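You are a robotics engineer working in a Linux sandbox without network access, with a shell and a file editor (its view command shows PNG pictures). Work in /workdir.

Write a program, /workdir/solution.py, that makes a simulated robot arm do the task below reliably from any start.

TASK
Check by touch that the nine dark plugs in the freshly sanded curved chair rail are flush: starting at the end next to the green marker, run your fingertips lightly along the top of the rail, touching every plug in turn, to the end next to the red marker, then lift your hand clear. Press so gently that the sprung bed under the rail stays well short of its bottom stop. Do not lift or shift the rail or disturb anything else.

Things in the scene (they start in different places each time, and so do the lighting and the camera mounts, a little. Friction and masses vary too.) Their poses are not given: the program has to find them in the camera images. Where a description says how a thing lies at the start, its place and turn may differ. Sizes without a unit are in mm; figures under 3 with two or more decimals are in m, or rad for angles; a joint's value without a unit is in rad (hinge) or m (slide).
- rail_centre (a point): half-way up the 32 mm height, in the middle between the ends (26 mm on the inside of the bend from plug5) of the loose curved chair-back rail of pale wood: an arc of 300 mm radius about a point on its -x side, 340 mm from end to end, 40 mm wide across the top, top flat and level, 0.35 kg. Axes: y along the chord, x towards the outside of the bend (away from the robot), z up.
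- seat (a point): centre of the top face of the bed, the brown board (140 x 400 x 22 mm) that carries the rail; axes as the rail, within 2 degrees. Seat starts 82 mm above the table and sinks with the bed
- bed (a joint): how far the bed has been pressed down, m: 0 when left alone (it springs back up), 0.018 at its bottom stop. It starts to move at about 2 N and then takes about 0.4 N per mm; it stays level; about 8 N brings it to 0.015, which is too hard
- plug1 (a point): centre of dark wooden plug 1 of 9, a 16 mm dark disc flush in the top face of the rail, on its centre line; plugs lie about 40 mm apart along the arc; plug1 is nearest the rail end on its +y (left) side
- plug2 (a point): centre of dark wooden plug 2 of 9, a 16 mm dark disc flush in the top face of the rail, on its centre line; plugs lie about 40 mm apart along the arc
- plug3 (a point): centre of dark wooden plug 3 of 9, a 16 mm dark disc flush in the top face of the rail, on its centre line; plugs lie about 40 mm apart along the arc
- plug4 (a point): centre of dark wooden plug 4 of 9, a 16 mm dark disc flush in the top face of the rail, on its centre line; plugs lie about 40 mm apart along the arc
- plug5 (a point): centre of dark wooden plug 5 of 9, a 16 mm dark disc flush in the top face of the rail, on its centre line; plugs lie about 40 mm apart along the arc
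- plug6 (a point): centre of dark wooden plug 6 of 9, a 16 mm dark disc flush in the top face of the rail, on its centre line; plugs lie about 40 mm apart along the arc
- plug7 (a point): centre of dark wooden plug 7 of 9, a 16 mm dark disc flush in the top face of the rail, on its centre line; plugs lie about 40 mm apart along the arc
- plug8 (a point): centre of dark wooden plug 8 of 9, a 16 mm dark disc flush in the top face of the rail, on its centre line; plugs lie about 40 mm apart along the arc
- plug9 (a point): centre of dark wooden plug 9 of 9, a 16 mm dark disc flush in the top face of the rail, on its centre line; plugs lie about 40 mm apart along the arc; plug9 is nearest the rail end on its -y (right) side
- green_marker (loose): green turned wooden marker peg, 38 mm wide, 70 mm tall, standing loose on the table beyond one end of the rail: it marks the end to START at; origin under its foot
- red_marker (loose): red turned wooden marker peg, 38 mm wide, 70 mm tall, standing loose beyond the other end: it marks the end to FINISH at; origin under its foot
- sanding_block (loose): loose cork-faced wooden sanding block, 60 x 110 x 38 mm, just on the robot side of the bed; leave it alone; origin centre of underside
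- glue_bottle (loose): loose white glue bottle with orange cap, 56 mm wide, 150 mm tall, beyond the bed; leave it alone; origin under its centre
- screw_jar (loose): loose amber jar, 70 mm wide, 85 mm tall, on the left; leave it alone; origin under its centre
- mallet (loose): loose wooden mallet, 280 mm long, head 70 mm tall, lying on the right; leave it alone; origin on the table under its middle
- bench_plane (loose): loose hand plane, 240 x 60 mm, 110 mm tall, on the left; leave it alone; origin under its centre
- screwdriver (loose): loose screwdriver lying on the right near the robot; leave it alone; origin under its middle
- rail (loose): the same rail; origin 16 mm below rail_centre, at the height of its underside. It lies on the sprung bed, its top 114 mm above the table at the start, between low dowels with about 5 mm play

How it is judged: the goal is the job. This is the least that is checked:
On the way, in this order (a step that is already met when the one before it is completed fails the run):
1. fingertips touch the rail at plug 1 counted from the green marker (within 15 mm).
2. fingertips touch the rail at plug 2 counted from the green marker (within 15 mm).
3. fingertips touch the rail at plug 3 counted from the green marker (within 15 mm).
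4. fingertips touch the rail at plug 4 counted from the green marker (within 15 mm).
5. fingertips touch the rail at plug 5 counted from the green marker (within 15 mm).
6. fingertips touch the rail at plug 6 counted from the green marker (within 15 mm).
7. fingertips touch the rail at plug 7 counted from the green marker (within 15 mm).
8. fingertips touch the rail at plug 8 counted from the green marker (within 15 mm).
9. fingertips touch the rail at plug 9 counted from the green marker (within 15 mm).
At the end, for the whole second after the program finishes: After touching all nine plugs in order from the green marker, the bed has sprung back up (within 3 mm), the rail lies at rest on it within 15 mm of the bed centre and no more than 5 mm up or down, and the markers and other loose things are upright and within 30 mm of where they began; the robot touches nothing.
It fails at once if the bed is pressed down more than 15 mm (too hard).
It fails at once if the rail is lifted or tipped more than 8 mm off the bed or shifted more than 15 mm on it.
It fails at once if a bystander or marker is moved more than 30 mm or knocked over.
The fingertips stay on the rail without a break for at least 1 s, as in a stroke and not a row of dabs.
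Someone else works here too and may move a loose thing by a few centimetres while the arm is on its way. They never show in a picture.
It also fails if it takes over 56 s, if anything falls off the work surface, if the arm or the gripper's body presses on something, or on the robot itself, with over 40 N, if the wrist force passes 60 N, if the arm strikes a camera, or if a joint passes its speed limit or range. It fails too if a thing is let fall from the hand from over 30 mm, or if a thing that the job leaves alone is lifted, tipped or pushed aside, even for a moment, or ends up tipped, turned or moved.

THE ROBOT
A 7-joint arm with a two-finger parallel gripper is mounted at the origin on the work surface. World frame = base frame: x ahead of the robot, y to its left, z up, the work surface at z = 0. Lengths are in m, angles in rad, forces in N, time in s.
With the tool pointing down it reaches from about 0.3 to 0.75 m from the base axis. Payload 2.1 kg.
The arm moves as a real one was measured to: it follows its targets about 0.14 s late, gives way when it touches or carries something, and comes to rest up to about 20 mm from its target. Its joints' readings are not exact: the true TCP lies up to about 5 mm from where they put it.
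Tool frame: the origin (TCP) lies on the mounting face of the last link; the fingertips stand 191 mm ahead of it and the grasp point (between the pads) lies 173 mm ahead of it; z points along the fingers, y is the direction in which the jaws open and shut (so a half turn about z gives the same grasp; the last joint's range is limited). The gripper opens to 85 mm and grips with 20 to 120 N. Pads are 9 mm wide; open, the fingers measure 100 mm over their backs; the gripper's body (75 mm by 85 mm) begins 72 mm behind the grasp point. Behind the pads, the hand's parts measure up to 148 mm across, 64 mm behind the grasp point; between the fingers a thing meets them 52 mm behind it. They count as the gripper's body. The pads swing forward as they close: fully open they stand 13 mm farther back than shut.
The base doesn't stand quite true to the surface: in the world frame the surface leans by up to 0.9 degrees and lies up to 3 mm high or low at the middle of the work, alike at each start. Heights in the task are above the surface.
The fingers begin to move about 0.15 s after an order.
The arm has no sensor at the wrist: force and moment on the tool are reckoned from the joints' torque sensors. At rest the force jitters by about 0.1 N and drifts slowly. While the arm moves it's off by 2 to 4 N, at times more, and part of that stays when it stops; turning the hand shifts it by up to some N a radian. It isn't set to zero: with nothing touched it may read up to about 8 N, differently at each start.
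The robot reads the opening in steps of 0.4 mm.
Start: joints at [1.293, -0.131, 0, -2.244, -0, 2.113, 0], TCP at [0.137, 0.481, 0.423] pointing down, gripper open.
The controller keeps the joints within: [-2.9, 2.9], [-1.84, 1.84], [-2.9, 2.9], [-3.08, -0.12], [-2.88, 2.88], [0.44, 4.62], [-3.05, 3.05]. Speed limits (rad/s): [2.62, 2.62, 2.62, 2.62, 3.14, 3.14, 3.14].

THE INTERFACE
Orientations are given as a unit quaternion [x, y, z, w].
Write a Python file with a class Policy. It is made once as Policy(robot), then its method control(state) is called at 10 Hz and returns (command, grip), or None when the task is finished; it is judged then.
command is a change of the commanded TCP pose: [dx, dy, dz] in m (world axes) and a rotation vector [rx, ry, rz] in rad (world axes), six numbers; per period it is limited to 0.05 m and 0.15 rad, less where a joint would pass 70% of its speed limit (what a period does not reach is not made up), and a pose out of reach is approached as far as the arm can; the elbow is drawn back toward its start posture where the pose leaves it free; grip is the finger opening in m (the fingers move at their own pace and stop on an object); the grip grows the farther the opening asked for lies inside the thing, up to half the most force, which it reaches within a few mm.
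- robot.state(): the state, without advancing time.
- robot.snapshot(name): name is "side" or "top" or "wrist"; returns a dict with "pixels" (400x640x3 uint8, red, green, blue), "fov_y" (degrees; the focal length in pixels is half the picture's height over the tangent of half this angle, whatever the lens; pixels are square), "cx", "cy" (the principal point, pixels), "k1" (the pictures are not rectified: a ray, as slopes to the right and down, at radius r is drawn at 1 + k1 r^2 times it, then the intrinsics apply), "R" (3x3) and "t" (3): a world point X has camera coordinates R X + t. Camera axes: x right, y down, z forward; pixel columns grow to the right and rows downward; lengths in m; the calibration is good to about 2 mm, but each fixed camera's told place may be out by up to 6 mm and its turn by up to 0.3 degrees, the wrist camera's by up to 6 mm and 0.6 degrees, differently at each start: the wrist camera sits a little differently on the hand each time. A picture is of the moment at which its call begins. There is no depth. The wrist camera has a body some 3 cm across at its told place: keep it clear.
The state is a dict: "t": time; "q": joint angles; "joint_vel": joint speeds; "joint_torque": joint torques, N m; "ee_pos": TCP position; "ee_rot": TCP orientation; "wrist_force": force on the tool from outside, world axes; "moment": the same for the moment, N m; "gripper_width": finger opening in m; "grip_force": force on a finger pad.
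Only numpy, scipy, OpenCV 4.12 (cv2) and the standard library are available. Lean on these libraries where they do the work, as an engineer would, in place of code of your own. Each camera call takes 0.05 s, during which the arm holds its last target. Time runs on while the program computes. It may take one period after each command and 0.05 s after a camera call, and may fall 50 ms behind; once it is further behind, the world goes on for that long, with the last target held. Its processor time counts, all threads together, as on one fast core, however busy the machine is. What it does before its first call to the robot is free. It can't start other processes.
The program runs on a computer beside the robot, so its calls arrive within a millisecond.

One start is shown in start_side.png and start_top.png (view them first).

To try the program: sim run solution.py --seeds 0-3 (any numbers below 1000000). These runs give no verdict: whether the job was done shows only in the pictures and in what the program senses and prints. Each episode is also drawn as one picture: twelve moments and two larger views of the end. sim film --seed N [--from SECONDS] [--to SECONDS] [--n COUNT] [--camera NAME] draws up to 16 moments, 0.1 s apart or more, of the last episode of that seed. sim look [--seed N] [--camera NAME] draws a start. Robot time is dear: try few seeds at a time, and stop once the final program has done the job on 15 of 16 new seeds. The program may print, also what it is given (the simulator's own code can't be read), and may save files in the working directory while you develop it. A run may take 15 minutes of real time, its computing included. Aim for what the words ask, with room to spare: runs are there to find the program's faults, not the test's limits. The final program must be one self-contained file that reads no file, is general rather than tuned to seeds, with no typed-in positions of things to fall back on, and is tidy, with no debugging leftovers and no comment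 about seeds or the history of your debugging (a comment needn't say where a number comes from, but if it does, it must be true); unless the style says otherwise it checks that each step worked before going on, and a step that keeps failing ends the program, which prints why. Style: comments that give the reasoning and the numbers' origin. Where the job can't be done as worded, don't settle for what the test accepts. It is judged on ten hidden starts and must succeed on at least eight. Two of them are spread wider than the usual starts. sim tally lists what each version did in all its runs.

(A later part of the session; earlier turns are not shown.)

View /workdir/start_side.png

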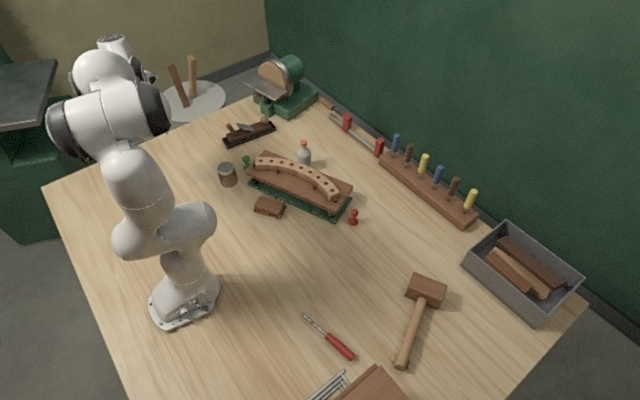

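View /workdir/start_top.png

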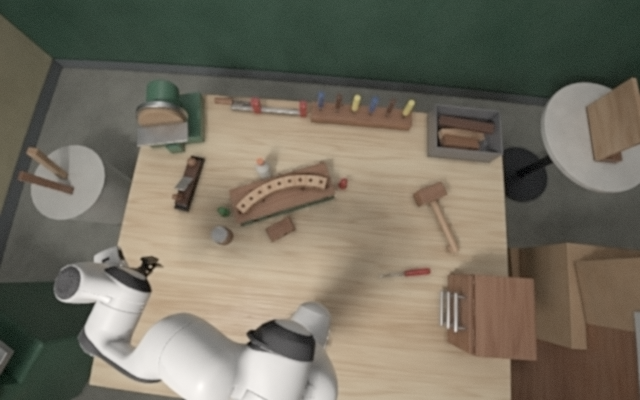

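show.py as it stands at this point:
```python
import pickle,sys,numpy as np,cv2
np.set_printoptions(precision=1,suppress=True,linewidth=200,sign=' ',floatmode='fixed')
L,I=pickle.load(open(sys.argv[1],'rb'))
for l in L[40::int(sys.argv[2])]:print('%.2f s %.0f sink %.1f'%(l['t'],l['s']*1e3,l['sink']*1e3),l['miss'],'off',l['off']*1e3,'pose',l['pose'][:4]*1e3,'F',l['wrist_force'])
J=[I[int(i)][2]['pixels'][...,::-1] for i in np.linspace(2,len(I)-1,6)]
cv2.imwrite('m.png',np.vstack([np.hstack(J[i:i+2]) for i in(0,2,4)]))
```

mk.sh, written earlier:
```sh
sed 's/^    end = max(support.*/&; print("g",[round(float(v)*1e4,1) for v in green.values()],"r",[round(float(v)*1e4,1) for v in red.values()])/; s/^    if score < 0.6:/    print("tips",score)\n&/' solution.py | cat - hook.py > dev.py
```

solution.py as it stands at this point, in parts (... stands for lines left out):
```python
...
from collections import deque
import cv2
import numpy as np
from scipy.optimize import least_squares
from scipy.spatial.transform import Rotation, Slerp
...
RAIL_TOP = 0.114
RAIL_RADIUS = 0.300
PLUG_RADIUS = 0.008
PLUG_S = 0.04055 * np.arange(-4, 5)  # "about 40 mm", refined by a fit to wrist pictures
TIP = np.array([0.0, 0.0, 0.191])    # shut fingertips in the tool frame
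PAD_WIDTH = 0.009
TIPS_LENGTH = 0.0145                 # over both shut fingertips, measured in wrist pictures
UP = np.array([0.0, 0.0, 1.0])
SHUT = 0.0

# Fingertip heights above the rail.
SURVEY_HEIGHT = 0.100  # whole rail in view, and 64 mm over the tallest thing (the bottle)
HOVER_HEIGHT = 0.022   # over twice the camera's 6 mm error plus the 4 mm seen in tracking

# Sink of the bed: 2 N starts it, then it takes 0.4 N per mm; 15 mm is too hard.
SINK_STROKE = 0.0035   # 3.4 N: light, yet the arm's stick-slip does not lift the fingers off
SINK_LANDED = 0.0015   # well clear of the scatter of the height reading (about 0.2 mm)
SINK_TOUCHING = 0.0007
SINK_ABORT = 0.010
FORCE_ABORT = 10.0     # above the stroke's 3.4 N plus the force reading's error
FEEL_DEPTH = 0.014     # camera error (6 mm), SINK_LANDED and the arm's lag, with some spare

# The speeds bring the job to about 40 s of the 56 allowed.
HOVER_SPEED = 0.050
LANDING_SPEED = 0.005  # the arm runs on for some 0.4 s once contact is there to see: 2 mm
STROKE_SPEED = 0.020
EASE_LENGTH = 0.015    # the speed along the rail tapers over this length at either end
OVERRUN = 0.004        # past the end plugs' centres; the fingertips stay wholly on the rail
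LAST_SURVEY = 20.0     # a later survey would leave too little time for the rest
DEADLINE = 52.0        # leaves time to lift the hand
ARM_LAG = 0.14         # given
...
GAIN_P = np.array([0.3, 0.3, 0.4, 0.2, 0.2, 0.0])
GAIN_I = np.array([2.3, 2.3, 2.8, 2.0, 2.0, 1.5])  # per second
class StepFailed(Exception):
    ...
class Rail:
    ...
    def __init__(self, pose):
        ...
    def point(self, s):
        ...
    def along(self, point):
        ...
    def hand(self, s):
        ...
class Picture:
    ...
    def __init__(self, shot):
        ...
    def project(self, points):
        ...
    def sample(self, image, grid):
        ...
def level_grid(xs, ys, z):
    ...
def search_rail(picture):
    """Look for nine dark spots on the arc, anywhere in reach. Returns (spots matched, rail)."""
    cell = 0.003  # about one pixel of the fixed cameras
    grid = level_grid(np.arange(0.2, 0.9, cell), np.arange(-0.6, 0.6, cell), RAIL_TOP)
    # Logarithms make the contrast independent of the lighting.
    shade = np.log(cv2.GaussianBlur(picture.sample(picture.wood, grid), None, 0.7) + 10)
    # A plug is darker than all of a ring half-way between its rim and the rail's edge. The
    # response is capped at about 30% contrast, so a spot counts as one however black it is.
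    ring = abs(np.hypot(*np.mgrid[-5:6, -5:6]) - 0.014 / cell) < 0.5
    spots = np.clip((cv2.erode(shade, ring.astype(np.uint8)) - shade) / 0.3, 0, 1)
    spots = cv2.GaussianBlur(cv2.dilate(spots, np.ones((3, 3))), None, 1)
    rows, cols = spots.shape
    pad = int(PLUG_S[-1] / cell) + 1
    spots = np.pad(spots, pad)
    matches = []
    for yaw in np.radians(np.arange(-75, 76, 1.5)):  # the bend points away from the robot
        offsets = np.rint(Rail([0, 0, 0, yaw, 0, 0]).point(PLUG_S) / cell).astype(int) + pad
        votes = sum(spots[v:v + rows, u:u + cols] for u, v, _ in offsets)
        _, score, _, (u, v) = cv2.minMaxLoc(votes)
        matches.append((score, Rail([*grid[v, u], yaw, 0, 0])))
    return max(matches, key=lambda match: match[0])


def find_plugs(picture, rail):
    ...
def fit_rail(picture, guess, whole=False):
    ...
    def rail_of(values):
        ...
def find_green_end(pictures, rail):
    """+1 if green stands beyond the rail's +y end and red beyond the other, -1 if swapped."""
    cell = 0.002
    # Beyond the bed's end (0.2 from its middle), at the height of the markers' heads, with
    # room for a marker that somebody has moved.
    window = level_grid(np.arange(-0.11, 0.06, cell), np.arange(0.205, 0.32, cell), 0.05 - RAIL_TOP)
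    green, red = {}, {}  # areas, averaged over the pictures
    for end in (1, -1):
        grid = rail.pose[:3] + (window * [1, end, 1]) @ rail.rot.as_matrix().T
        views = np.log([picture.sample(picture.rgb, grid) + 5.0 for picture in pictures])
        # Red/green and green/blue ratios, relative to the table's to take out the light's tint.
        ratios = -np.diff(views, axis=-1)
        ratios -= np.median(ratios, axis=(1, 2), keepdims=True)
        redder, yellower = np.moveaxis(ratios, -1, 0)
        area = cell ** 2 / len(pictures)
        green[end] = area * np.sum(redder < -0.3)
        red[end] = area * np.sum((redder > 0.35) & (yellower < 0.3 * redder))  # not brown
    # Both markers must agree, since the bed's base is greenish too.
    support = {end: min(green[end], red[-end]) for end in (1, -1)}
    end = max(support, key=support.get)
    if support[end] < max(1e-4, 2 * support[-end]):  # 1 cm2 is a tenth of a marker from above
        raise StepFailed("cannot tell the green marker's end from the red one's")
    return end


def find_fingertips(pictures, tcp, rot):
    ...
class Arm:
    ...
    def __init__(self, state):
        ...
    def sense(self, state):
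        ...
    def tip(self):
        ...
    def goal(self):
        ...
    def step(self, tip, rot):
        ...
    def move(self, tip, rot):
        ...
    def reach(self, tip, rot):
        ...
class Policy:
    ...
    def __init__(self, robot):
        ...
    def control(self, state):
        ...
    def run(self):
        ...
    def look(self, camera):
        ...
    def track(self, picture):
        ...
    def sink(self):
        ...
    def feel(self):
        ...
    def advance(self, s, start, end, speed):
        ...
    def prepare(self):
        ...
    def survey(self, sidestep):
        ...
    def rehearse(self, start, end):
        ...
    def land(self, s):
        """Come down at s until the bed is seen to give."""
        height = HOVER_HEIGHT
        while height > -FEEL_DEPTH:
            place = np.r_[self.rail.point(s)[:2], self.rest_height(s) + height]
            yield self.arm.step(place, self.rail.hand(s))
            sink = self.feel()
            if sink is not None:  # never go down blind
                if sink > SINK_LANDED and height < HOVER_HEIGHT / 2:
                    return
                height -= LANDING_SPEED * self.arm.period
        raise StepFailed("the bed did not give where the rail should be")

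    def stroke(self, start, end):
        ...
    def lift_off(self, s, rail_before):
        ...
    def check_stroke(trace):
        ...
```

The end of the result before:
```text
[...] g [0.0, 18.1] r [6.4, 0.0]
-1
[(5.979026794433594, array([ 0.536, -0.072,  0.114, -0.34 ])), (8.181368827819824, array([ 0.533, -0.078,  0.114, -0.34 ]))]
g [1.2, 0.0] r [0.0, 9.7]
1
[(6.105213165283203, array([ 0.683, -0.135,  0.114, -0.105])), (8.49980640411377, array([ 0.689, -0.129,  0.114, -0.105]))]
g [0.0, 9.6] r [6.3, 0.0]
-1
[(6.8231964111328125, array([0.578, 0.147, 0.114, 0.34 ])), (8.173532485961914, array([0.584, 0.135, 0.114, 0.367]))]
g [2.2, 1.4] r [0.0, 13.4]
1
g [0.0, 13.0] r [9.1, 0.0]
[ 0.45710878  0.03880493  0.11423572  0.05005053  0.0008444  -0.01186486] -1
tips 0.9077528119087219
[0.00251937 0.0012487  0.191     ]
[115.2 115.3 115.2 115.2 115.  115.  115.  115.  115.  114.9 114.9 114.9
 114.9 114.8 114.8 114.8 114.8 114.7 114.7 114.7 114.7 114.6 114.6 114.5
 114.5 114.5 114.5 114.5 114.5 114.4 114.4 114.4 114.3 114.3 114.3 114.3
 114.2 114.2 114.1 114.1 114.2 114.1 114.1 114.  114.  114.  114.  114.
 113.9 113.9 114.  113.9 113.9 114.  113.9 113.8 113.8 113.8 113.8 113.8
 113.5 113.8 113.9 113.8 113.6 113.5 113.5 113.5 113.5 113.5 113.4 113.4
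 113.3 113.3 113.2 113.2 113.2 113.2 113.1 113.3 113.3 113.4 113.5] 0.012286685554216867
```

```bash
cd /workdir; sed -i 's/redder < -0.3)/redder < -0.22)/; s/capped at about 30%/capped at about 20%/; s/- shade) \/ 0.3,/- shade) \/ 0.2,/' solution.py; sh mk.sh; python3 -c "
from dev import *
import glob
for f in sorted(glob.glob('d/s_*')):
  o=pickle.load(open(f,'rb'));P=[Picture(o[n]) for n in('top','side')];r=[search_rail(p) for p in P];find_green_end(P,r[0][1])
  for p,(a,b) in zip(P,r):
    cv2.polylines(p.wood,[p.project(b.point(PLUG_S)).astype(np.int32)],False,100,12);print(round(a,1),round(search_rail(p)[0],1))
"; sim run dev.py --seeds 6; python3 show.py $(ls -t d/r_*|head -1) 3
```

View /workdir/m.png

```text
g [0.0, 15.9] r [3.5, 0.0]
8.6 1.8
8.8 1.7
g [0.0, 15.4] r [5.0, 0.0]
8.5 1.9
8.6 2.2
g [0.0, 24.1] r [6.4, 0.0]
8.6 1.9
8.8 2.1
g [4.9, 0.4] r [0.0, 9.7]
8.3 1.9
8.7 1.6
g [0.0, 15.5] r [6.3, 0.0]
8.3 1.6
8.8 2.4
g [5.2, 2.8] r [0.0, 13.4]
8.5 1.5
8.7 2.0
seed 6: ran (44.8 s)
  peaks (forces smoothed over 0.04 s; joint_speed as a share of its limit): {'wrist_N': 4.79, 'joint_speed': 0.24}
  printed:
    g [0.0, 13.4] r [7.6, 0.0]
    tips 0.7958574295043945
    Afterwards: bed 0.1 mm down, rail moved 7.4 mm
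    Stroke: bed 2.9 to 5.2 mm down, every plug's centre passed within 3.2 mm
    DONE: all nine plugs touched, from green to red
    689_-129 [ -0.88439624  -1.92328023 191.        ]
seed 6 drawn, picture: /workdir/pics/film_8_6.png
1 run
4.10 s 14 sink 0.0 0 off [-14.4   0.8  98.6] pose [ 689.0 -129.0  114.0 -104.7] F [ 1.5  0.3  0.1]
4.40 s 3 sink 0.0 0 off [ 0.7 -0.1 99.5] pose [ 689.0 -129.0  114.0 -104.7] F [ 1.2 -0.4 -0.6]
4.70 s 4 sink 0.0 0 off [ 4.0 -0.4 98.6] pose [ 689.0 -129.0  114.0 -104.7] F [ 0.4 -2.0 -0.5]
5.00 s 3 sink 0.0 0 off [ 3.7 -0.4 97.1] pose [ 689.0 -129.0  114.0 -104.7] F [-0.6 -1.9 -0.3]
5.30 s 1 sink 0.0 0 off [ 3.4 -0.3 97.9] pose [ 689.0 -129.0  114.0 -104.7] F [-0.8 -1.6 -0.6]
5.60 s 0 sink 0.0 0 off [  3.6  -0.4 101.4] pose [ 689.0 -129.0  114.0 -104.7] F [-0.7 -1.6  0.4]
5.90 s 9 sink 0.0 0 off [ 3.7 -0.2 94.7] pose [ 687.1 -138.0  119.7 -108.6] F [ 0.1 -1.3  0.1]
6.25 s 12 sink 0.0 0 off [  0.5   0.0  93.6] pose [ 687.1 -138.0  119.7 -108.6] F [ 0.9 -0.2  1.0]
6.55 s 27 sink 0.0 0 off [-1.9  0.2 86.1] pose [ 687.1 -138.0  119.7 -108.6] F [-1.1 -1.0 -0.3]
6.85 s 54 sink 0.0 0 off [-6.4 -0.2 72.4] pose [ 687.1 -138.0  119.7 -108.6] F [ 1.3  0.5 -0.6]
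7.15 s 89 sink 0.0 0 off [-9.5 -1.4 57.6] pose [ 687.1 -138.0  119.7 -108.6] F [-0.3 -1.1  1.0]
7.45 s 125 sink 0.0 0 off [-8.0 -2.2 41.4] pose [ 687.1 -138.0  119.7 -108.6] F [ 1.0  0.6  0.3]
7.75 s 150 sink 0.0 0 off [-4.6 -1.6 29.4] pose [ 687.1 -138.0  119.7 -108.6] F [ 1.9  1.7  0.7]
8.05 s 164 sink 0.0 0 off [-1.7 -0.5 23.1] pose [ 687.1 -138.0  119.7 -108.6] F [ 0.3  1.8  1.0]
8.35 s 165 sink 0.0 0 off [-1.1 -0.2 22.2] pose [ 686.4 -137.0  119.8 -110.0] F [-0.1  1.2  1.0]
8.80 s 164 sink 0.0 0 off [-1.2 -0.3 22.3] pose [ 686.4 -137.0  119.8 -110.2] F [-0.4  1.9  0.9]
9.25 s 146 sink 0.0 0 off [-6.1 -2.2 23.7] pose [ 686.5 -136.9  120.0 -109.5] F [ 0.5  0.0 -0.1]
9.70 s 120 sink 0.0 0 off [-1.7 -0.3 23.7] pose [ 686.5 -137.0  119.9 -110.1] F [ 1.5  0.5  0.7]
10.15 s 99 sink 0.0 0 off [  0.5   0.3  21.1] pose [ 686.6 -137.2  119.9 -109.8] F [ 0.1  2.8  1.5]
10.60 s 78 sink 0.0 0 off [-0.3  0.1 22.8] pose [ 686.6 -137.3  119.9 -109.6] F [-0.2  1.1  1.4]
11.05 s 55 sink 0.0 0 off [  0.3   0.1  21.4] pose [ 686.7 -137.5  119.8 -109.3] F [-1.4  0.0  0.3]
11.50 s 33 sink 0.0 0 off [-0.0  0.0 22.4] pose [ 686.6 -137.6  119.7 -109.1] F [ 1.0  0.3  1.3]
11.95 s 10 sink 0.0 0 off [ 0.2 -0.0 21.7] pose [ 686.6 -137.8  119.6 -109.0] F [ 0.4 -0.3 -0.2]
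12.40 s -12 sink 0.0 0 off [-0.0 -0.0 22.2] pose [ 686.6 -138.0  119.5 -108.9] F [-1.1 -1.7  2.6]
12.85 s -34 sink 0.0 0 off [ 0.2 -0.1 22.0] pose [ 686.6 -138.1  119.4 -108.8] F [ 1.0 -0.9 -1.0]
13.30 s -57 sink 0.0 0 off [ 0.2 -0.2 22.2] pose [ 686.5 -138.3  119.2 -108.6] F [ 1.3 -1.5 -0.6]
13.75 s -79 sink 0.0 0 off [ 0.9 -0.5 22.3] pose [ 686.5 -138.4  119.0 -108.5] F [ 1.6 -2.1  0.2]
14.20 s -102 sink 0.0 0 off [ 2.6 -1.4 22.7] pose [ 686.4 -138.5  118.9 -108.2] F [ 0.7 -1.1 -0.2]
14.65 s -124 sink 0.0 0 off [ 1.7 -1.2 19.1] pose [ 686.4 -138.6  118.7 -108.4] F [-0.2 -1.1  1.6]
15.10 s -147 sink 0.0 0 off [ 1.6 -1.3 21.2] pose [ 686.3 -138.8  118.5 -107.9] F [ 0.8 -1.2  0.6]
15.55 s -164 sink 0.1 0 off [-1.1  0.6 22.2] pose [ 686.4 -138.8  118.2 -109.7] F [ 0.8 -1.6  1.0]
16.00 s -167 sink 0.1 0 off [-0.9  0.4 21.2] pose [ 686.5 -138.8  118.1 -109.8] F [ 1.6 -0.9  0.4]
16.45 s -165 sink 0.1 0 off [-0.8  0.3 20.7] pose [ 686.3 -138.9  118.2 -109.8] F [ 1.1 -1.5  1.2]
16.90 s -165 sink -0.0 0 off [-1.7  1.1 17.8] pose [ 686.3 -138.9  118.3 -108.1] F [ 1.4 -2.3  0.4]
17.35 s -164 sink 0.0 0 off [-2.0  1.3 16.8] pose [ 686.3 -138.9  118.2 -108.2] F [ 1.4 -1.7  0.1]
17.80 s -166 sink 0.1 0 off [-1.6  1.0 12.1] pose [ 686.3 -138.8  118.2 -107.4] F [ 1.0 -1.7 -0.5]
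18.25 s -166 sink 0.0 0 off [-1.2  0.8 10.1] pose [ 686.3 -138.8  118.2 -107.6] F [ 0.5 -1.3 -0.6]
18.70 s -166 sink 0.0 0 off [-0.8  0.5  7.5] pose [ 686.2 -138.8  118.2 -107.4] F [ 0.4 -1.5 -0.3]
19.15 s -166 sink 0.0 0 off [-0.6  0.4  5.5] pose [ 686.2 -138.8  118.2 -107.6] F [ 0.3 -1.7 -0.4]
19.60 s -166 sink 0.0 0 off [-0.3  0.1  3.2] pose [ 686.2 -138.8  118.2 -107.5] F [ 0.9 -2.2 -0.1]
20.05 s -166 sink 0.1 0 off [ 0.0 -0.0  1.1] pose [ 686.2 -138.7  118.2 -107.6] F [ 1.0 -1.6  0.8]
20.50 s -166 sink 0.1 0 off [ 0.3 -0.2 -1.1] pose [ 686.3 -138.7  118.1 -107.5] F [ 0.2 -2.0  1.4]
20.95 s -166 sink 0.1 0 off [ 0.5 -0.3 -3.1] pose [ 686.2 -138.7  118.1 -107.2] F [ 0.1 -2.2  2.1]
21.40 s -166 sink 0.2 0 off [ 0.5 -0.3 -3.2] pose [ 686.2 -138.7  118.1 -107.2] F [-0.3 -2.2  3.1]
21.85 s -166 sink 3.2 0 off [ 0.5 -0.3 -3.2] pose [ 686.4 -138.8  115.0 -104.7] F [-0.2 -1.9  3.9]
22.30 s -166 sink 3.3 0 off [ 0.5 -0.3 -3.2] pose [ 686.5 -138.7  115.0 -104.8] F [-0.8 -2.4  4.0]
22.75 s -166 sink 2.9 0 off [ 0.5 -0.3 -3.3] pose [ 687.9 -135.0  115.3  -96.9] F [-0.7 -3.2  1.9]
23.20 s -159 sink 3.5 0 off [-0.7  0.5 -3.4] pose [ 688.7 -132.3  114.8  -94.1] F [-1.9 -5.0  4.0]
23.65 s -147 sink 3.4 0 off [-0.4  0.3 -3.8] pose [ 689.6 -132.3  114.9  -86.0] F [-2.3 -5.5  4.6]
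24.10 s -136 sink 3.8 0 off [-0.2  0.1 -3.5] pose [ 690.2 -132.0  114.7  -79.5] F [-0.9 -5.4  3.1]
24.55 s -127 sink 3.7 0 off [ 0.7 -0.3 -3.5] pose [ 690.2 -132.0  114.8  -79.3] F [-0.9 -5.9  2.6]
25.00 s -118 sink 3.4 0 off [ 0.7 -0.3 -3.6] pose [ 690.2 -131.9  115.2  -79.6] F [-0.9 -5.6  3.8]
25.45 s -109 sink 3.3 0 off [ 0.4 -0.2 -3.8] pose [ 690.1 -131.9  115.4  -80.2] F [-0.5 -3.2  4.9]
25.90 s -100 sink 3.4 0 off [ 0.1 -0.0 -3.8] pose [ 690.2 -131.8  115.4  -79.7] F [ 0.1 -3.7  3.8]
26.35 s -91 sink 3.4 0 off [ 0.1 -0.0 -3.8] pose [ 690.2 -131.8  115.5  -79.9] F [-0.5 -4.2  3.4]
26.80 s -82 sink 3.4 0 off [ 0.2 -0.0 -3.9] pose [ 690.2 -131.7  115.6  -79.9] F [ 0.2 -3.9  3.7]
27.25 s -73 sink 3.4 0 off [ 0.2 -0.1 -3.9] pose [ 690.2 -131.7  115.7  -79.9] F [-0.4 -3.9  4.5]
27.70 s -64 sink 3.4 0 off [ 0.2 -0.1 -4.0] pose [ 690.2 -131.6  115.8  -80.0] F [-0.4 -3.7  4.0]
28.15 s -55 sink 3.4 0 off [ 0.2 -0.0 -4.0] pose [ 690.2 -131.5  115.8  -80.0] F [-0.9 -4.5  4.3]
28.60 s -46 sink 3.4 0 off [ 0.3 -0.1 -4.0] pose [ 690.3 -131.5  115.9  -80.3] F [ 0.1 -4.0  2.9]
29.05 s -37 sink 3.5 0 off [ 0.5 -0.1 -4.0] pose [ 690.3 -131.4  115.9  -80.2] F [-0.6 -5.3  2.1]
29.50 s -28 sink 3.6 0 off [ 0.9 -0.1 -4.1] pose [ 690.3 -131.4  115.9  -80.4] F [-0.8 -4.9  2.8]
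29.95 s -19 sink 3.6 0 off [ 1.4 -0.2 -4.0] pose [ 690.3 -131.3  115.9  -80.3] F [-0.5 -3.6  3.8]
30.40 s -10 sink 3.7 0 off [ 2.1 -0.2 -4.0] pose [ 690.3 -131.2  115.8  -80.6] F [-0.4 -4.5  4.1]
30.85 s -1 sink 3.7 0 off [ 2.9 -0.3 -4.0] pose [ 690.3 -131.2  115.8  -80.7] F [ 0.6 -3.0  4.1]
31.30 s 7 sink 5.0 0 off [ 2.7 -0.2 -4.0] pose [ 690.3 -131.1  114.7  -80.6] F [-0.8 -3.3  5.1]
31.75 s 18 sink 4.2 0 off [ 1.1 -0.0 -4.1] pose [ 690.3 -131.1  115.5  -80.7] F [-1.5 -2.8  2.9]
32.20 s 26 sink 3.6 0 off [-1.0 -0.0 -4.1] pose [ 690.3 -131.0  116.2  -80.9] F [-1.8 -2.7  3.4]
32.65 s 35 sink 3.7 0 off [-0.8 -0.0 -4.0] pose [ 690.3 -131.0  116.1  -80.9] F [-1.9 -2.1  4.1]
33.10 s 44 sink 3.7 0 off [-0.1 -0.0 -4.1] pose [ 690.3 -130.9  116.2  -81.1] F [ 0.3 -1.7  3.0]
33.55 s 53 sink 3.6 0 off [ 0.3  0.0 -4.0] pose [ 690.2 -130.9  116.2  -81.3] F [ 0.9 -2.7  4.5]
34.00 s 62 sink 3.5 0 off [ 0.4  0.0 -4.0] pose [ 690.2 -130.8  116.3  -81.1] F [ 0.8 -2.6  6.4]
34.45 s 71 sink 3.5 0 off [ 0.3  0.0 -4.0] pose [ 690.2 -130.8  116.4  -81.4] F [ 3.2 -1.3  4.7]
34.90 s 80 sink 3.5 0 off [ 0.2  0.0 -4.0] pose [ 690.2 -130.7  116.5  -81.6] F [ 0.6 -1.8  2.9]
35.35 s 89 sink 3.5 0 off [ 0.3  0.0 -3.9] pose [ 690.2 -130.7  116.5  -81.7] F [ 0.1 -1.0  2.4]
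35.80 s 98 sink 3.5 0 off [ 0.3  0.0 -3.9] pose [ 690.2 -130.6  116.5  -81.7] F [ 1.0 -1.9  2.4]
36.25 s 107 sink 3.5 0 off [ 0.3  0.1 -3.8] pose [ 690.1 -130.6  116.5  -81.5] F [ 0.4 -1.0  2.8]
36.70 s 116 sink 3.5 0 off [ 0.2  0.0 -3.8] pose [ 690.1 -130.5  116.5  -82.1] F [ 2.6 -2.1  2.2]
37.15 s 125 sink 3.4 0 off [ 0.3  0.1 -3.9] pose [ 690.0 -130.5  116.5  -82.3] F [ 1.4 -2.0  2.1]
37.60 s 134 sink 3.5 0 off [ 0.3  0.1 -3.8] pose [ 690.0 -130.5  116.5  -82.5] F [ 0.8 -2.4  2.1]
38.05 s 143 sink 3.6 0 off [ 0.3  0.1 -3.7] pose [ 690.0 -130.4  116.4  -81.9] F [ 2.8 -3.0  3.0]
38.50 s 152 sink 3.6 0 off [ 0.2  0.0 -3.5] pose [ 690.0 -130.5  116.3  -82.8] F [ 1.3 -1.5  3.8]
38.95 s 160 sink 3.5 0 off [ 0.1 -0.0 -3.6] pose [ 689.9 -130.4  116.4  -83.2] F [ 1.3 -1.3  3.8]
39.40 s 165 sink 3.6 0 off [ 0.1 -0.0 -3.5] pose [ 689.9 -130.4  116.3  -83.1] F [ 0.2 -1.2  3.4]
39.85 s 167 sink 3.6 0 off [ 0.1 -0.0 -3.4] pose [ 689.9 -130.4  116.3  -83.3] F [-0.9 -2.0  3.8]
40.25 s 167 sink 3.6 0 off [ 0.1  0.0 -3.3] pose [ 689.9 -130.4  116.3  -83.3] F [-1.4 -1.8  3.6]
40.55 s 167 sink 3.6 0 off [ 0.5  0.3  0.1] pose [ 689.9 -130.4  116.3  -83.3] F [-2.2  0.3  1.5]
40.85 s 171 sink 3.6 0 off [-0.4 -0.0 10.5] pose [ 689.9 -130.4  116.3  -83.3] F [-1.2  2.5 -1.5]
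41.15 s 167 sink 3.6 0 off [-3.4 -1.4 24.8] pose [ 689.9 -130.4  116.3  -83.3] F [-0.8  1.1 -0.8]
41.45 s 167 sink 3.6 0 off [-3.4 -1.4 26.5] pose [ 689.9 -130.4  116.3  -83.3] F [-0.1  0.4 -1.0]
41.75 s 166 sink 3.6 0 off [-3.3 -1.3 27.5] pose [ 689.9 -130.4  116.3  -83.3] F [ 0.1  0.4 -1.0]
42.05 s 166 sink 3.6 0 off [-2.8 -1.1 27.8] pose [ 689.9 -130.4  116.3  -83.3] F [-0.3  0.7 -1.2]
42.40 s 166 sink 0.1 0 off [-1.2 -0.3 22.7] pose [ 690.3 -130.7  119.8  -82.0] F [-0.5  0.9 -0.9]
42.70 s 165 sink 0.1 0 off [  1.5   1.2  32.3] pose [ 690.3 -130.7  119.8  -82.0] F [ 1.6  0.3 -0.6]
43.00 s 164 sink 0.1 0 off [  3.5   2.5  55.6] pose [ 690.3 -130.7  119.8  -82.0] F [ 1.4  0.6  1.2]
43.30 s 165 sink 0.1 0 off [  0.6   1.4  85.7] pose [ 690.3 -130.7  119.8  -82.0] F [ 1.0  1.4  1.6]
```

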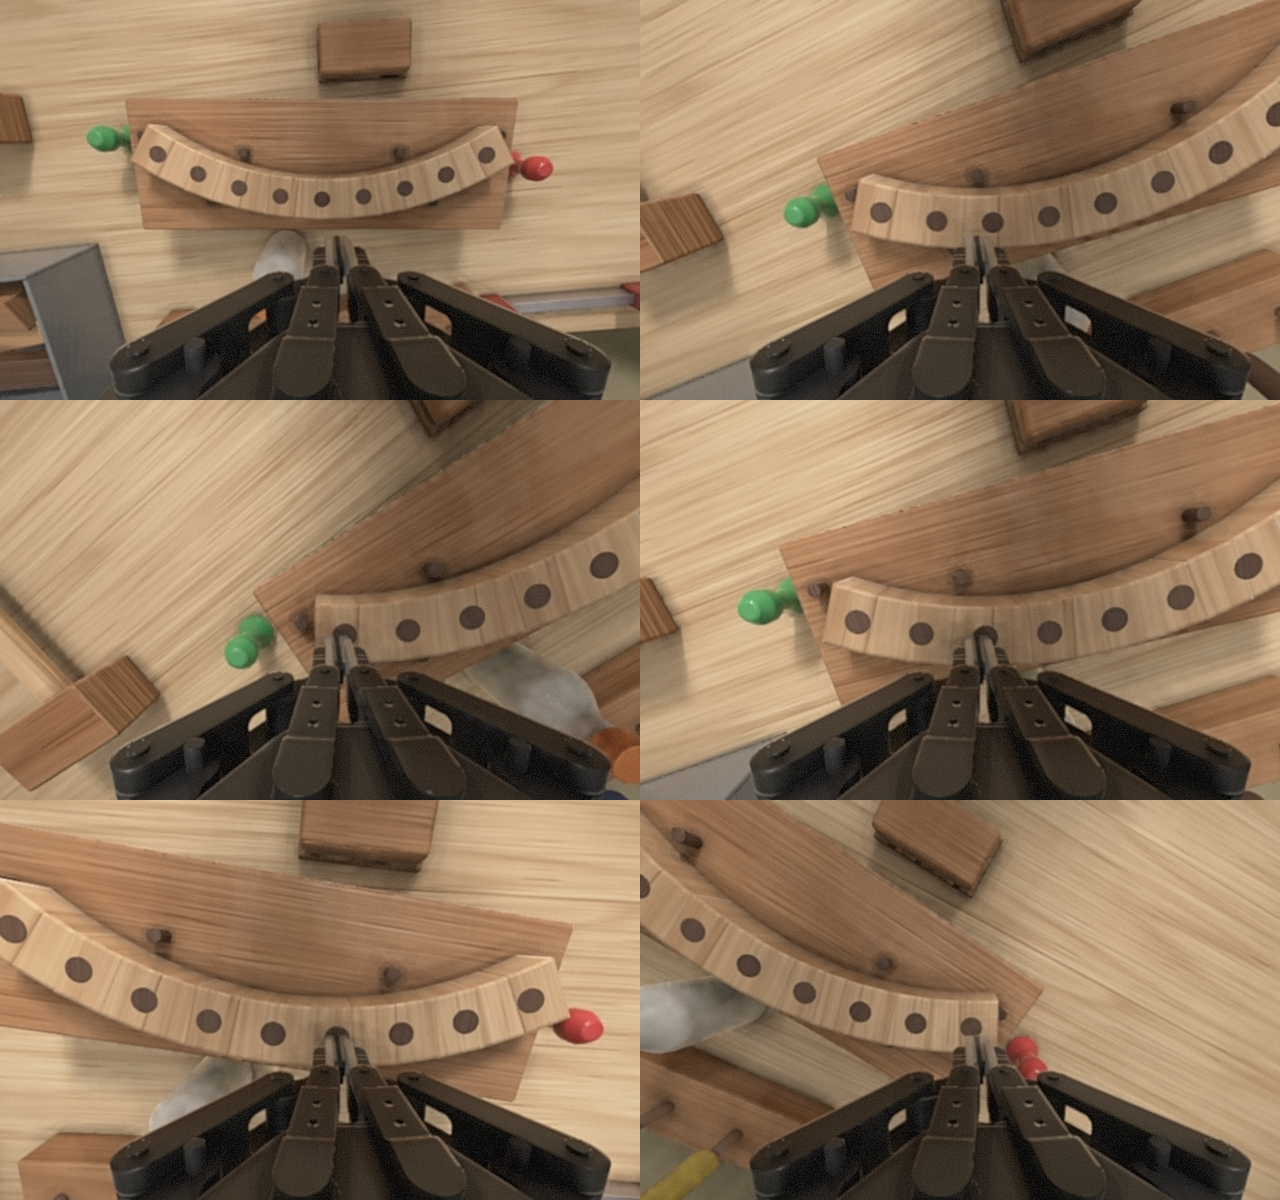

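```bash
cd /workdir; python3 - <<'E'
s=open('solution.py').read()
s=s.replace("SINK_STROKE = 0.0035","SINK_STROKE = 0.0008").replace("SINK_LANDED = 0.0015","SINK_LANDED = 0.0005").replace("SINK_TOUCHING = 0.0007","SINK_TOUCHING = 0.0003")
s=s.replace("""                height -= LANDING_SPEED * self.arm.period
""","""                # The goal leads by 2 mm at most, so that force builds slowly once in contact.
                height = max(height - LANDING_SPEED * self.arm.period,
                             self.arm.tip[2] - self.rest_height(s) - 0.002)
""")
open('solution.py','w').write(s)
E
sed -i "s/'F',l/'I',l['I'][:3]*1e3,'F',l/; s/sink %.1f/sink %.2f/; s/L\[40::/L[130::/" show.py; sh mk.sh; sim run dev.py --seeds 6; python3 show.py $(ls -t d/r_*|head -1) 2;  sim run dev.py --seeds 2-3
```

```text
seed 6: ran (46.25 s)
  peaks (forces smoothed over 0.04 s; joint_speed as a share of its limit): {'wrist_N': 3.4, 'joint_speed': 0.24}
  printed:
    g [0.0, 13.4] r [7.6, 0.0]
    tips 0.7958977222442627
    Afterwards: bed 0.1 mm down, rail moved 7.4 mm
    Stroke: bed -0.1 to 2.5 mm down, every plug's centre passed within 3.2 mm
    DONE: all nine plugs touched, from green to red
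    689_-129 [ -0.88439612  -1.92328018 191.        ]
seed 6 drawn, picture: /workdir/pics/film_9_6.png
1 run
15.55 s -164 sink 0.06 0 off [-1.1  0.5 22.2] pose [ 686.4 -138.8  118.2 -109.7] I [-4.5  3.7  5.9] F [ 0.7 -1.6  1.0]
15.85 s -167 sink 0.17 0 off [-1.1  0.6 21.1] pose [ 686.5 -138.8  118.1 -109.7] I [-3.4  4.0  6.7] F [ 1.5 -0.6  0.6]
16.15 s -167 sink 0.08 0 off [-0.8  0.3 21.1] pose [ 686.4 -138.8  118.2 -109.6] I [-2.6  4.1  6.6] F [ 1.1 -0.7  0.6]
16.45 s -165 sink 0.03 0 off [-0.8  0.3 20.7] pose [ 686.4 -138.9  118.2 -109.8] I [-2.2  3.7  5.4] F [ 1.1 -1.5  1.1]
16.75 s -165 sink -0.10 0 off [-1.2  0.6 19.4] pose [ 686.3 -138.9  118.4 -109.6] I [-2.0  2.6  4.5] F [ 1.7 -1.9  0.5]
17.05 s -164 sink -0.15 0 off [-1.4  0.8 18.5] pose [ 686.2 -139.0  118.4 -109.1] I [-1.7  1.3  3.6] F [ 1.6 -2.0  0.4]
17.35 s -164 sink -0.02 0 off [-1.6  0.9 18.1] pose [ 686.3 -138.9  118.3 -109.2] I [-1.5 -0.4  2.4] F [ 1.4 -1.6  0.1]
17.65 s -165 sink -0.05 0 off [-1.7  1.1 17.5] pose [ 686.2 -138.9  118.3 -108.1] I [-1.1 -2.1  1.1] F [ 1.0 -1.3 -0.2]
17.95 s -166 sink 0.05 0 off [-1.6  1.0 16.8] pose [ 686.3 -138.8  118.2 -107.6] I [-0.3 -3.0  0.0] F [ 1.1 -1.1 -0.5]
18.25 s -166 sink 0.00 0 off [-1.3  0.8 14.4] pose [ 686.3 -138.8  118.2 -107.6] I [ 0.6 -3.7  0.0] F [ 0.6 -1.1  0.1]
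18.55 s -166 sink 0.01 0 off [-1.1  0.7 13.0] pose [ 686.3 -138.8  118.2 -107.8] I [ 1.4 -4.2  0.3] F [ 0.6 -1.4  0.5]
18.85 s -166 sink 0.07 0 off [-0.9  0.5 12.0] pose [ 686.2 -138.8  118.2 -107.7] I [ 2.1 -4.6  0.1] F [ 0.2 -1.7  0.1]
19.15 s -166 sink 0.07 0 off [-0.7  0.4 10.0] pose [ 686.3 -138.8  118.2 -107.5] I [ 2.6 -4.9  0.3] F [ 0.6 -1.2  0.3]
19.45 s -166 sink 0.07 0 off [-0.5  0.3  8.6] pose [ 686.2 -138.8  118.2 -107.5] I [ 3.0 -5.1  0.5] F [ 1.3 -1.2  0.8]
19.75 s -166 sink 0.06 0 off [-0.3  0.1  7.5] pose [ 686.2 -138.8  118.2 -107.5] I [ 3.3 -5.2  0.4] F [ 1.4 -1.4  1.2]
20.05 s -166 sink 0.05 0 off [-0.1 -0.0  5.7] pose [ 686.2 -138.8  118.2 -107.5] I [ 3.4 -5.2  0.4] F [ 1.3 -0.7  1.4]
20.35 s -166 sink 0.03 0 off [ 0.1 -0.1  4.2] pose [ 686.2 -138.8  118.2 -107.5] I [ 3.3 -5.1  0.4] F [ 0.9 -0.7  1.6]
20.65 s -166 sink 0.02 0 off [ 0.3 -0.3  2.9] pose [ 686.2 -138.8  118.2 -107.6] I [ 3.1 -5.1  0.3] F [ 0.7 -1.4  1.8]
20.95 s -166 sink 0.08 0 off [ 0.5 -0.4  1.4] pose [ 686.2 -138.7  118.2 -107.5] I [ 2.7 -4.8  0.2] F [ 0.7 -1.4  1.3]
21.25 s -166 sink 0.11 0 off [ 0.6 -0.5 -0.1] pose [ 686.2 -138.7  118.1 -107.3] I [ 2.3 -4.6  0.1] F [ 0.7 -1.9  1.1]
21.55 s -166 sink 0.11 0 off [ 0.9 -0.7 -1.4] pose [ 686.2 -138.7  118.1 -107.7] I [ 1.7 -4.3 -0.2] F [ 0.5 -1.9  1.5]
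21.85 s -166 sink 0.09 0 off [ 1.0 -0.7 -3.0] pose [ 686.2 -138.7  118.1 -107.4] I [ 0.9 -3.9 -0.4] F [ 1.0 -1.9  1.3]
22.15 s -166 sink 0.17 0 off [ 1.0 -0.8 -3.1] pose [ 686.2 -138.7  118.1 -107.3] I [ 0.1 -3.5 -1.3] F [ 0.1 -1.7  3.2]
22.45 s -166 sink 1.10 0 off [ 1.0 -0.7 -3.1] pose [ 686.2 -138.7  117.1 -107.3] I [-0.7 -3.1 -2.4] F [-0.1 -1.8  3.3]
22.75 s -166 sink 1.11 0 off [ 1.0 -0.8 -3.2] pose [ 686.2 -138.7  117.1 -107.4] I [-1.3 -2.4 -2.1] F [-0.1 -2.2  2.8]
23.05 s -166 sink 1.12 0 off [ 1.0 -0.7 -3.2] pose [ 686.2 -138.5  117.1 -107.3] I [-1.0 -0.7 -1.7] F [-0.4 -3.0  3.4]
23.35 s -166 sink 1.12 0 off [ 1.1 -0.8 -3.2] pose [ 687.6 -134.2  117.1 -103.6] I [-0.6  0.6 -1.3] F [-1.2 -4.8  3.3]
23.65 s -161 sink 1.24 0 off [ 0.1 -0.1 -3.3] pose [ 687.9 -132.4  117.0 -100.9] I [ 0.5  1.9 -0.8] F [-1.1 -5.1  3.7]
23.95 s -153 sink 1.38 0 off [-1.3  1.0 -3.4] pose [ 687.9 -132.4  117.0 -100.7] I [ 2.1  2.7 -0.2] F [-1.1 -4.9  1.1]
24.25 s -145 sink 0.42 0 off [-1.8  1.2 -3.5] pose [ 687.9 -132.4  118.0 -101.0] I [ 3.4  2.0 -0.0] F [-0.7 -4.8  1.6]
24.55 s -138 sink -0.10 0 off [-1.6  1.1 -3.7] pose [ 687.8 -132.5  118.6  -99.3] I [ 4.0  0.3 -0.5] F [-0.5 -4.7  1.4]
24.85 s -138 sink 0.04 0 off [-1.7  1.1 -3.7] pose [ 688.3 -132.6  118.4  -94.0] I [ 3.9 -1.1 -0.9] F [-0.6 -3.8  2.1]
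25.15 s -138 sink 0.35 0 off [-1.7  1.1 -3.7] pose [ 688.9 -132.8  118.1  -87.8] I [ 3.7 -2.4 -1.2] F [-0.5 -2.9  3.0]
25.45 s -138 sink 0.46 0 off [-1.7  1.0 -3.7] pose [ 689.8 -132.8  118.0  -79.0] I [ 3.7 -2.7 -1.4] F [-1.2 -2.3  3.7]
25.75 s -135 sink 0.92 0 off [-0.2  0.2 -3.4] pose [ 690.0 -132.2  117.6  -78.9] I [ 5.5 -0.5 -1.4] F [-1.1 -3.8  3.1]
26.05 s -124 sink 0.88 0 off [ 1.8 -0.9 -3.5] pose [ 690.0 -132.1  117.7  -78.8] I [ 4.9  0.8 -1.4] F [-1.0 -4.1  2.0]
26.35 s -118 sink 0.80 0 off [ 1.7 -0.8 -3.6] pose [ 690.0 -132.1  117.8  -78.9] I [ 3.7  1.4 -1.4] F [-0.3 -4.0  2.1]
26.65 s -113 sink 0.72 0 off [ 0.8 -0.4 -3.6] pose [ 690.1 -132.0  118.0  -78.9] I [ 3.2  2.2 -1.4] F [-0.6 -3.3  2.2]
26.95 s -105 sink 0.53 0 off [ 0.0  0.0 -3.7] pose [ 690.0 -132.1  118.2  -79.6] I [ 3.0  2.0 -1.5] F [-0.5 -3.0  2.6]
27.25 s -101 sink 0.56 0 off [-0.1  0.1 -3.7] pose [ 690.1 -132.0  118.2  -79.2] I [ 3.2  2.2 -1.7] F [-0.5 -3.5  3.5]
27.55 s -94 sink 0.59 0 off [-0.0  0.0 -3.8] pose [ 690.1 -131.9  118.3  -79.1] I [ 3.4  2.6 -1.7] F [ 0.0 -2.9  3.4]
27.85 s -88 sink 0.62 0 off [ 0.1 -0.0 -3.8] pose [ 690.1 -131.9  118.3  -79.2] I [ 3.3  2.6 -1.8] F [-1.7 -2.7  2.4]
28.15 s -82 sink 0.62 0 off [ 0.2 -0.0 -3.9] pose [ 690.1 -131.9  118.4  -79.2] I [ 3.3  2.7 -1.8] F [-1.1 -4.0  3.3]
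28.45 s -76 sink 0.62 0 off [ 0.2 -0.1 -3.9] pose [ 690.1 -131.8  118.4  -79.3] I [ 3.2  2.9 -1.9] F [-0.5 -2.3  1.8]
28.75 s -70 sink 0.69 0 off [ 0.2 -0.0 -3.9] pose [ 690.1 -131.8  118.4  -79.3] I [ 3.1  2.9 -1.9] F [ 0.1 -4.4  0.5]
29.05 s -64 sink 0.68 0 off [ 0.2 -0.0 -4.0] pose [ 690.1 -131.7  118.5  -79.5] I [ 3.0  3.0 -1.9] F [-0.6 -4.7  0.9]
29.35 s -58 sink 0.71 0 off [ 0.1 -0.0 -3.9] pose [ 690.1 -131.7  118.5  -79.3] I [ 2.9  3.1 -1.9] F [-0.9 -3.9  1.5]
29.65 s -52 sink 0.77 0 off [ 0.1 -0.0 -3.9] pose [ 690.2 -131.7  118.5  -79.6] I [ 2.8  3.2 -1.9] F [ 0.6 -3.2  0.7]
29.95 s -46 sink 0.79 0 off [ 0.2 -0.0 -4.0] pose [ 690.2 -131.7  118.5  -79.7] I [ 2.7  3.3 -1.9] F [-0.4 -3.0  2.6]
30.25 s -40 sink 0.84 0 off [ 0.3 -0.1 -4.0] pose [ 690.2 -131.6  118.5  -79.8] I [ 2.5  3.4 -1.8] F [-0.5 -3.1  3.0]
30.55 s -34 sink 0.88 0 off [ 0.5 -0.1 -4.0] pose [ 690.2 -131.6  118.5  -79.8] I [ 2.2  3.5 -1.8] F [-0.2 -3.0  3.0]
30.85 s -28 sink 0.91 0 off [ 0.8 -0.1 -4.0] pose [ 690.2 -131.5  118.5  -79.8] I [ 1.7  3.7 -1.6] F [ 0.5 -2.3  2.8]
31.15 s -22 sink 0.95 0 off [ 1.1 -0.2 -4.0] pose [ 690.2 -131.5  118.5  -79.8] I [ 1.0  3.9 -1.5] F [-0.7 -2.3  3.3]
31.45 s -16 sink 0.99 0 off [ 1.6 -0.2 -4.0] pose [ 690.2 -131.4  118.5  -79.8] I [ 0.0  4.2 -1.3] F [-1.5 -1.7  3.2]
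31.75 s -10 sink 1.07 0 off [ 2.0 -0.2 -4.0] pose [ 690.2 -131.4  118.5  -80.0] I [-1.3  4.5 -1.1] F [-2.5 -2.3  2.1]
32.05 s -4 sink 1.05 0 off [ 2.6 -0.2 -4.0] pose [ 690.2 -131.4  118.5  -80.1] I [-2.9  4.8 -0.9] F [-2.5 -1.8  2.1]
32.35 s 2 sink 1.29 0 off [ 3.0 -0.2 -4.0] pose [ 690.2 -131.3  118.3  -80.1] I [-5.0  5.3 -0.5] F [-2.4 -2.3  3.5]
32.65 s 7 sink 2.26 0 off [ 2.8 -0.2 -4.0] pose [ 690.2 -131.2  117.4  -80.1] I [-6.9  6.0  0.5] F [-1.8 -2.0  3.9]
32.95 s 14 sink 2.16 0 off [ 1.8 -0.1 -4.0] pose [ 690.2 -131.2  117.5  -80.2] I [-8.4  6.6  1.8] F [ 0.3 -1.2  3.0]
33.25 s 22 sink 1.01 0 off [-0.3 -0.0 -4.0] pose [ 690.2 -131.2  118.7  -80.1] I [-8.5  5.6  2.1] F [-0.2 -0.9  1.8]
33.55 s 26 sink 0.87 0 off [-1.4 -0.0 -4.0] pose [ 690.2 -131.1  118.9  -80.3] I [-7.7  5.0  2.2] F [ 0.7 -2.3  3.4]
33.85 s 32 sink 1.00 0 off [-1.1 -0.0 -4.1] pose [ 690.2 -131.1  118.8  -80.3] I [-6.9  5.4  2.4] F [ 0.4 -3.2  5.2]
34.15 s 39 sink 1.00 0 off [-0.3 -0.0 -4.0] pose [ 690.2 -131.1  118.8  -80.6] I [-6.5  5.0  2.6] F [ 1.9 -2.0  4.4]
34.45 s 44 sink 0.95 0 off [ 0.1 -0.0 -4.1] pose [ 690.2 -131.0  118.9  -80.5] I [-6.5  4.6  2.7] F [ 2.9 -0.8  3.6]
34.75 s 50 sink 0.89 0 off [ 0.2  0.0 -4.0] pose [ 690.2 -131.0  119.0  -80.6] I [-6.7  4.6  2.8] F [ 0.8 -0.7  2.9]
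35.05 s 57 sink 0.86 0 off [ 0.3  0.0 -4.0] pose [ 690.2 -131.0  119.0  -80.7] I [-6.8  4.4  2.8] F [-0.2 -1.9  2.0]
35.35 s 62 sink 0.84 0 off [ 0.2  0.0 -4.0] pose [ 690.1 -130.9  119.0  -80.6] I [-6.9  4.2  2.8] F [-0.1 -0.4  1.2]
35.65 s 68 sink 0.84 0 off [ 0.2  0.0 -4.0] pose [ 690.1 -130.9  119.1  -80.6] I [-7.1  4.3  2.8] F [ 0.5 -1.2  1.0]
35.95 s 74 sink 0.84 0 off [ 0.1 -0.0 -3.9] pose [ 690.1 -130.9  119.1  -80.9] I [-7.1  4.2  2.8] F [ 0.4 -0.3  1.4]
36.25 s 80 sink 0.78 0 off [ 0.2  0.0 -4.0] pose [ 690.1 -130.8  119.2  -81.1] I [-7.2  4.1  2.8] F [ 0.0 -0.4  1.5]
36.55 s 86 sink 0.80 0 off [ 0.2  0.0 -3.9] pose [ 690.1 -130.8  119.1  -81.2] I [-7.4  4.1  2.8] F [ 0.3 -1.1  1.1]
36.85 s 92 sink 0.78 0 off [ 0.2  0.0 -3.9] pose [ 690.1 -130.8  119.2  -81.2] I [-7.5  4.1  2.8] F [ 1.8 -1.1  1.1]
37.15 s 98 sink 0.80 0 off [ 0.2  0.0 -3.9] pose [ 690.1 -130.8  119.2  -81.2] I [-7.6  4.0  2.7] F [ 1.0 -1.4  0.9]
37.45 s 104 sink 0.78 0 off [ 0.2  0.0 -3.9] pose [ 690.0 -130.7  119.2  -80.9] I [-7.7  4.1  2.6] F [ 1.5 -2.4  0.5]
37.75 s 110 sink 0.77 0 off [ 0.2  0.0 -3.8] pose [ 690.0 -130.7  119.2  -81.4] I [-7.9  4.1  2.6] F [ 0.6 -2.6  1.1]
38.05 s 116 sink 0.82 0 off [ 0.1  0.0 -3.7] pose [ 690.0 -130.7  119.2  -81.5] I [-8.0  4.1  2.5] F [ 2.3 -2.4  1.9]
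38.35 s 122 sink 0.74 0 off [ 0.2  0.0 -3.8] pose [ 690.0 -130.6  119.2  -82.0] I [-8.2  4.1  2.4] F [ 1.2 -2.5  1.3]
38.65 s 128 sink 0.80 0 off [ 0.2  0.0 -3.8] pose [ 690.0 -130.6  119.2  -81.8] I [-8.3  4.1  2.3] F [ 0.9 -1.4  2.4]
38.95 s 134 sink 0.80 0 off [ 0.2  0.0 -3.8] pose [ 689.9 -130.6  119.2  -82.0] I [-8.4  4.0  2.3] F [ 0.8 -0.8  2.8]
39.25 s 140 sink 0.93 0 off [ 0.2  0.0 -3.6] pose [ 690.0 -130.6  119.0  -81.7] I [-8.6  4.0  2.3] F [-0.5 -0.7  2.5]
39.55 s 146 sink 0.89 0 off [ 0.3  0.1 -3.6] pose [ 689.9 -130.6  119.1  -81.1] I [-8.7  4.0  2.2] F [-1.3 -1.3  2.9]
39.85 s 152 sink 0.98 0 off [ 0.1 -0.0 -3.5] pose [ 689.9 -130.6  119.0  -82.2] I [-8.8  3.9  2.2] F [-0.0 -1.8  2.7]
40.15 s 158 sink 1.03 0 off [-0.0 -0.0 -3.4] pose [ 689.9 -130.6  118.9  -82.5] I [-8.9  3.8  2.2] F [ 0.2 -1.2  3.0]
40.45 s 162 sink 0.87 0 off [ 0.0 -0.0 -3.5] pose [ 689.9 -130.6  119.1  -82.5] I [-8.8  3.6  2.2] F [-0.7 -0.1  2.9]
40.75 s 165 sink 0.87 0 off [ 0.0 -0.0 -3.5] pose [ 689.9 -130.5  119.0  -82.6] I [-8.7  3.5  2.2] F [-0.2  0.0  2.5]
41.05 s 167 sink 0.90 0 off [ 0.0 -0.0 -3.4] pose [ 689.9 -130.6  119.0  -82.6] I [-8.6  3.2  2.2] F [ 0.1  0.3  1.7]
41.35 s 167 sink 0.87 0 off [ 0.1 -0.0 -3.4] pose [ 689.9 -130.5  119.0  -82.7] I [-8.4  2.8  2.2] F [-0.3 -0.1  1.6]
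41.60 s 167 sink 0.87 0 off [ 0.1 -0.0 -3.3] pose [ 689.9 -130.5  119.0  -82.7] I [-8.3  2.5  2.4] F [-0.6 -0.0  1.4]
41.80 s 167 sink 0.87 0 off [ 0.3  0.1 -2.0] pose [ 689.9 -130.5  119.0  -82.7] I [-8.2  2.1  3.3] F [-0.5  2.0 -0.1]
42.00 s 169 sink 0.86 0 off [ 1.8  1.0  1.8] pose [ 689.9 -130.5  119.0  -82.7] I [-8.4  0.9  5.7] F [-1.1  2.1 -1.3]
42.20 s 168 sink 0.86 0 off [-0.0  0.1 11.0] pose [ 689.9 -130.5  119.0  -82.7] I [-8.2 -0.2  7.7] F [-0.8  2.4 -0.7]
42.40 s 167 sink 0.87 0 off [-2.5 -1.0 20.5] pose [ 689.9 -130.5  119.0  -82.7] I [-7.1 -0.2  7.7] F [-0.3  1.6 -0.2]
42.60 s 167 sink 0.87 0 off [-3.2 -1.4 22.9] pose [ 689.9 -130.5  119.0  -82.7] I [-5.6  0.2  7.4] F [ 0.5  1.6 -0.8]
42.80 s 167 sink 0.87 0 off [-3.5 -1.5 23.2] pose [ 689.9 -130.5  119.0  -82.7] I [-3.8  0.6  7.3] F [ 0.8  1.4 -0.5]
43.00 s 166 sink 0.87 0 off [-3.1 -1.3 24.6] pose [ 689.9 -130.5  119.0  -82.7] I [-2.3  1.1  6.5] F [ 0.8  1.1  0.3]
43.20 s 166 sink 0.87 0 off [-3.0 -1.2 25.3] pose [ 689.9 -130.5  119.0  -82.7] I [-0.9  1.7  5.2] F [ 1.1  1.1  0.2]
43.40 s 166 sink 0.87 0 off [-3.0 -1.2 25.1] pose [ 689.9 -130.5  119.0  -82.7] I [ 0.4  2.3  3.9] F [ 1.5  0.9  0.4]
43.60 s 166 sink 0.07 0 off [-2.3 -0.9 23.3] pose [ 690.2 -130.7  119.8  -81.5] I [ 1.4  2.9  3.0] F [ 1.2  1.0  0.3]
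43.85 s 166 sink 0.07 0 off [-1.2 -0.3 22.7] pose [ 690.2 -130.7  119.8  -81.5] I [ 2.1  3.3  3.0] F [ 1.0  1.6  0.6]
44.05 s 165 sink 0.07 0 off [  0.2   0.4  27.6] pose [ 690.2 -130.7  119.8  -81.5] I [ 2.0  3.5  3.8] F [ 1.7  0.6 -0.6]
44.25 s 164 sink 0.07 0 off [  2.8   1.9  38.0] pose [ 690.2 -130.7  119.8  -81.5] I [ 0.6  3.6  5.9] F [ 1.2  1.5 -1.2]
44.45 s 164 sink 0.08 0 off [  3.4   2.4  55.7] pose [ 690.2 -130.7  119.8  -81.5] I [-1.6  3.6  8.4] F [ 0.6  1.9 -1.6]
44.65 s 164 sink 0.07 0 off [  1.5   1.8  77.3] pose [ 690.2 -130.7  119.8  -81.5] I [-3.1  3.6  8.5] F [ 1.0  1.6  1.1]
44.85 s 165 sink 0.07 0 off [-0.3  1.1 91.1] pose [ 690.2 -130.7  119.8  -81.5] I [-3.4  3.6  7.3] F [ 0.4  1.1  0.7]
seed 2: ran (43.4 s)
  peaks (forces smoothed over 0.04 s; joint_speed as a share of its limit): {'wrist_N': 3.88, 'joint_speed': 0.16}
  printed:
    g [0.0, 12.8] r [6.2, 0.0]
    tips 0.8716183304786682
    Afterwards: bed 0.1 mm down, rail moved 6.2 mm
    Stroke: bed 0.6 to 1.6 mm down, every plug's centre passed within 1.4 mm
    DONE: all nine plugs touched, from green to red
    533_-33 [  5.27208869   0.5623291  191.        ]
seed 3: ran (42.85 s)
  peaks (forces smoothed over 0.04 s; joint_speed as a share of its limit): {'wrist_N': 4.25, 'joint_speed': 0.17}; upsets: ['screw_jar was moved 25 mm at 0.8 s']
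  printed:
    g [0.0, 15.0] r [6.3, 0.0]
    tips 0.904015302658081
    Afterwards: bed 0.0 mm down, rail moved 9.9 mm
    Stroke: bed 0.5 to 2.7 mm down, every plug's centre passed within 2.3 mm
    DONE: all nine plugs touched, from green to red
    455_36 [  2.50336256   1.24286787 191.        ]
seed 2 drawn, picture: /workdir/pics/film_11_2.png
seed 3 drawn, picture: /workdir/pics/film_11_3.png
2 run
```

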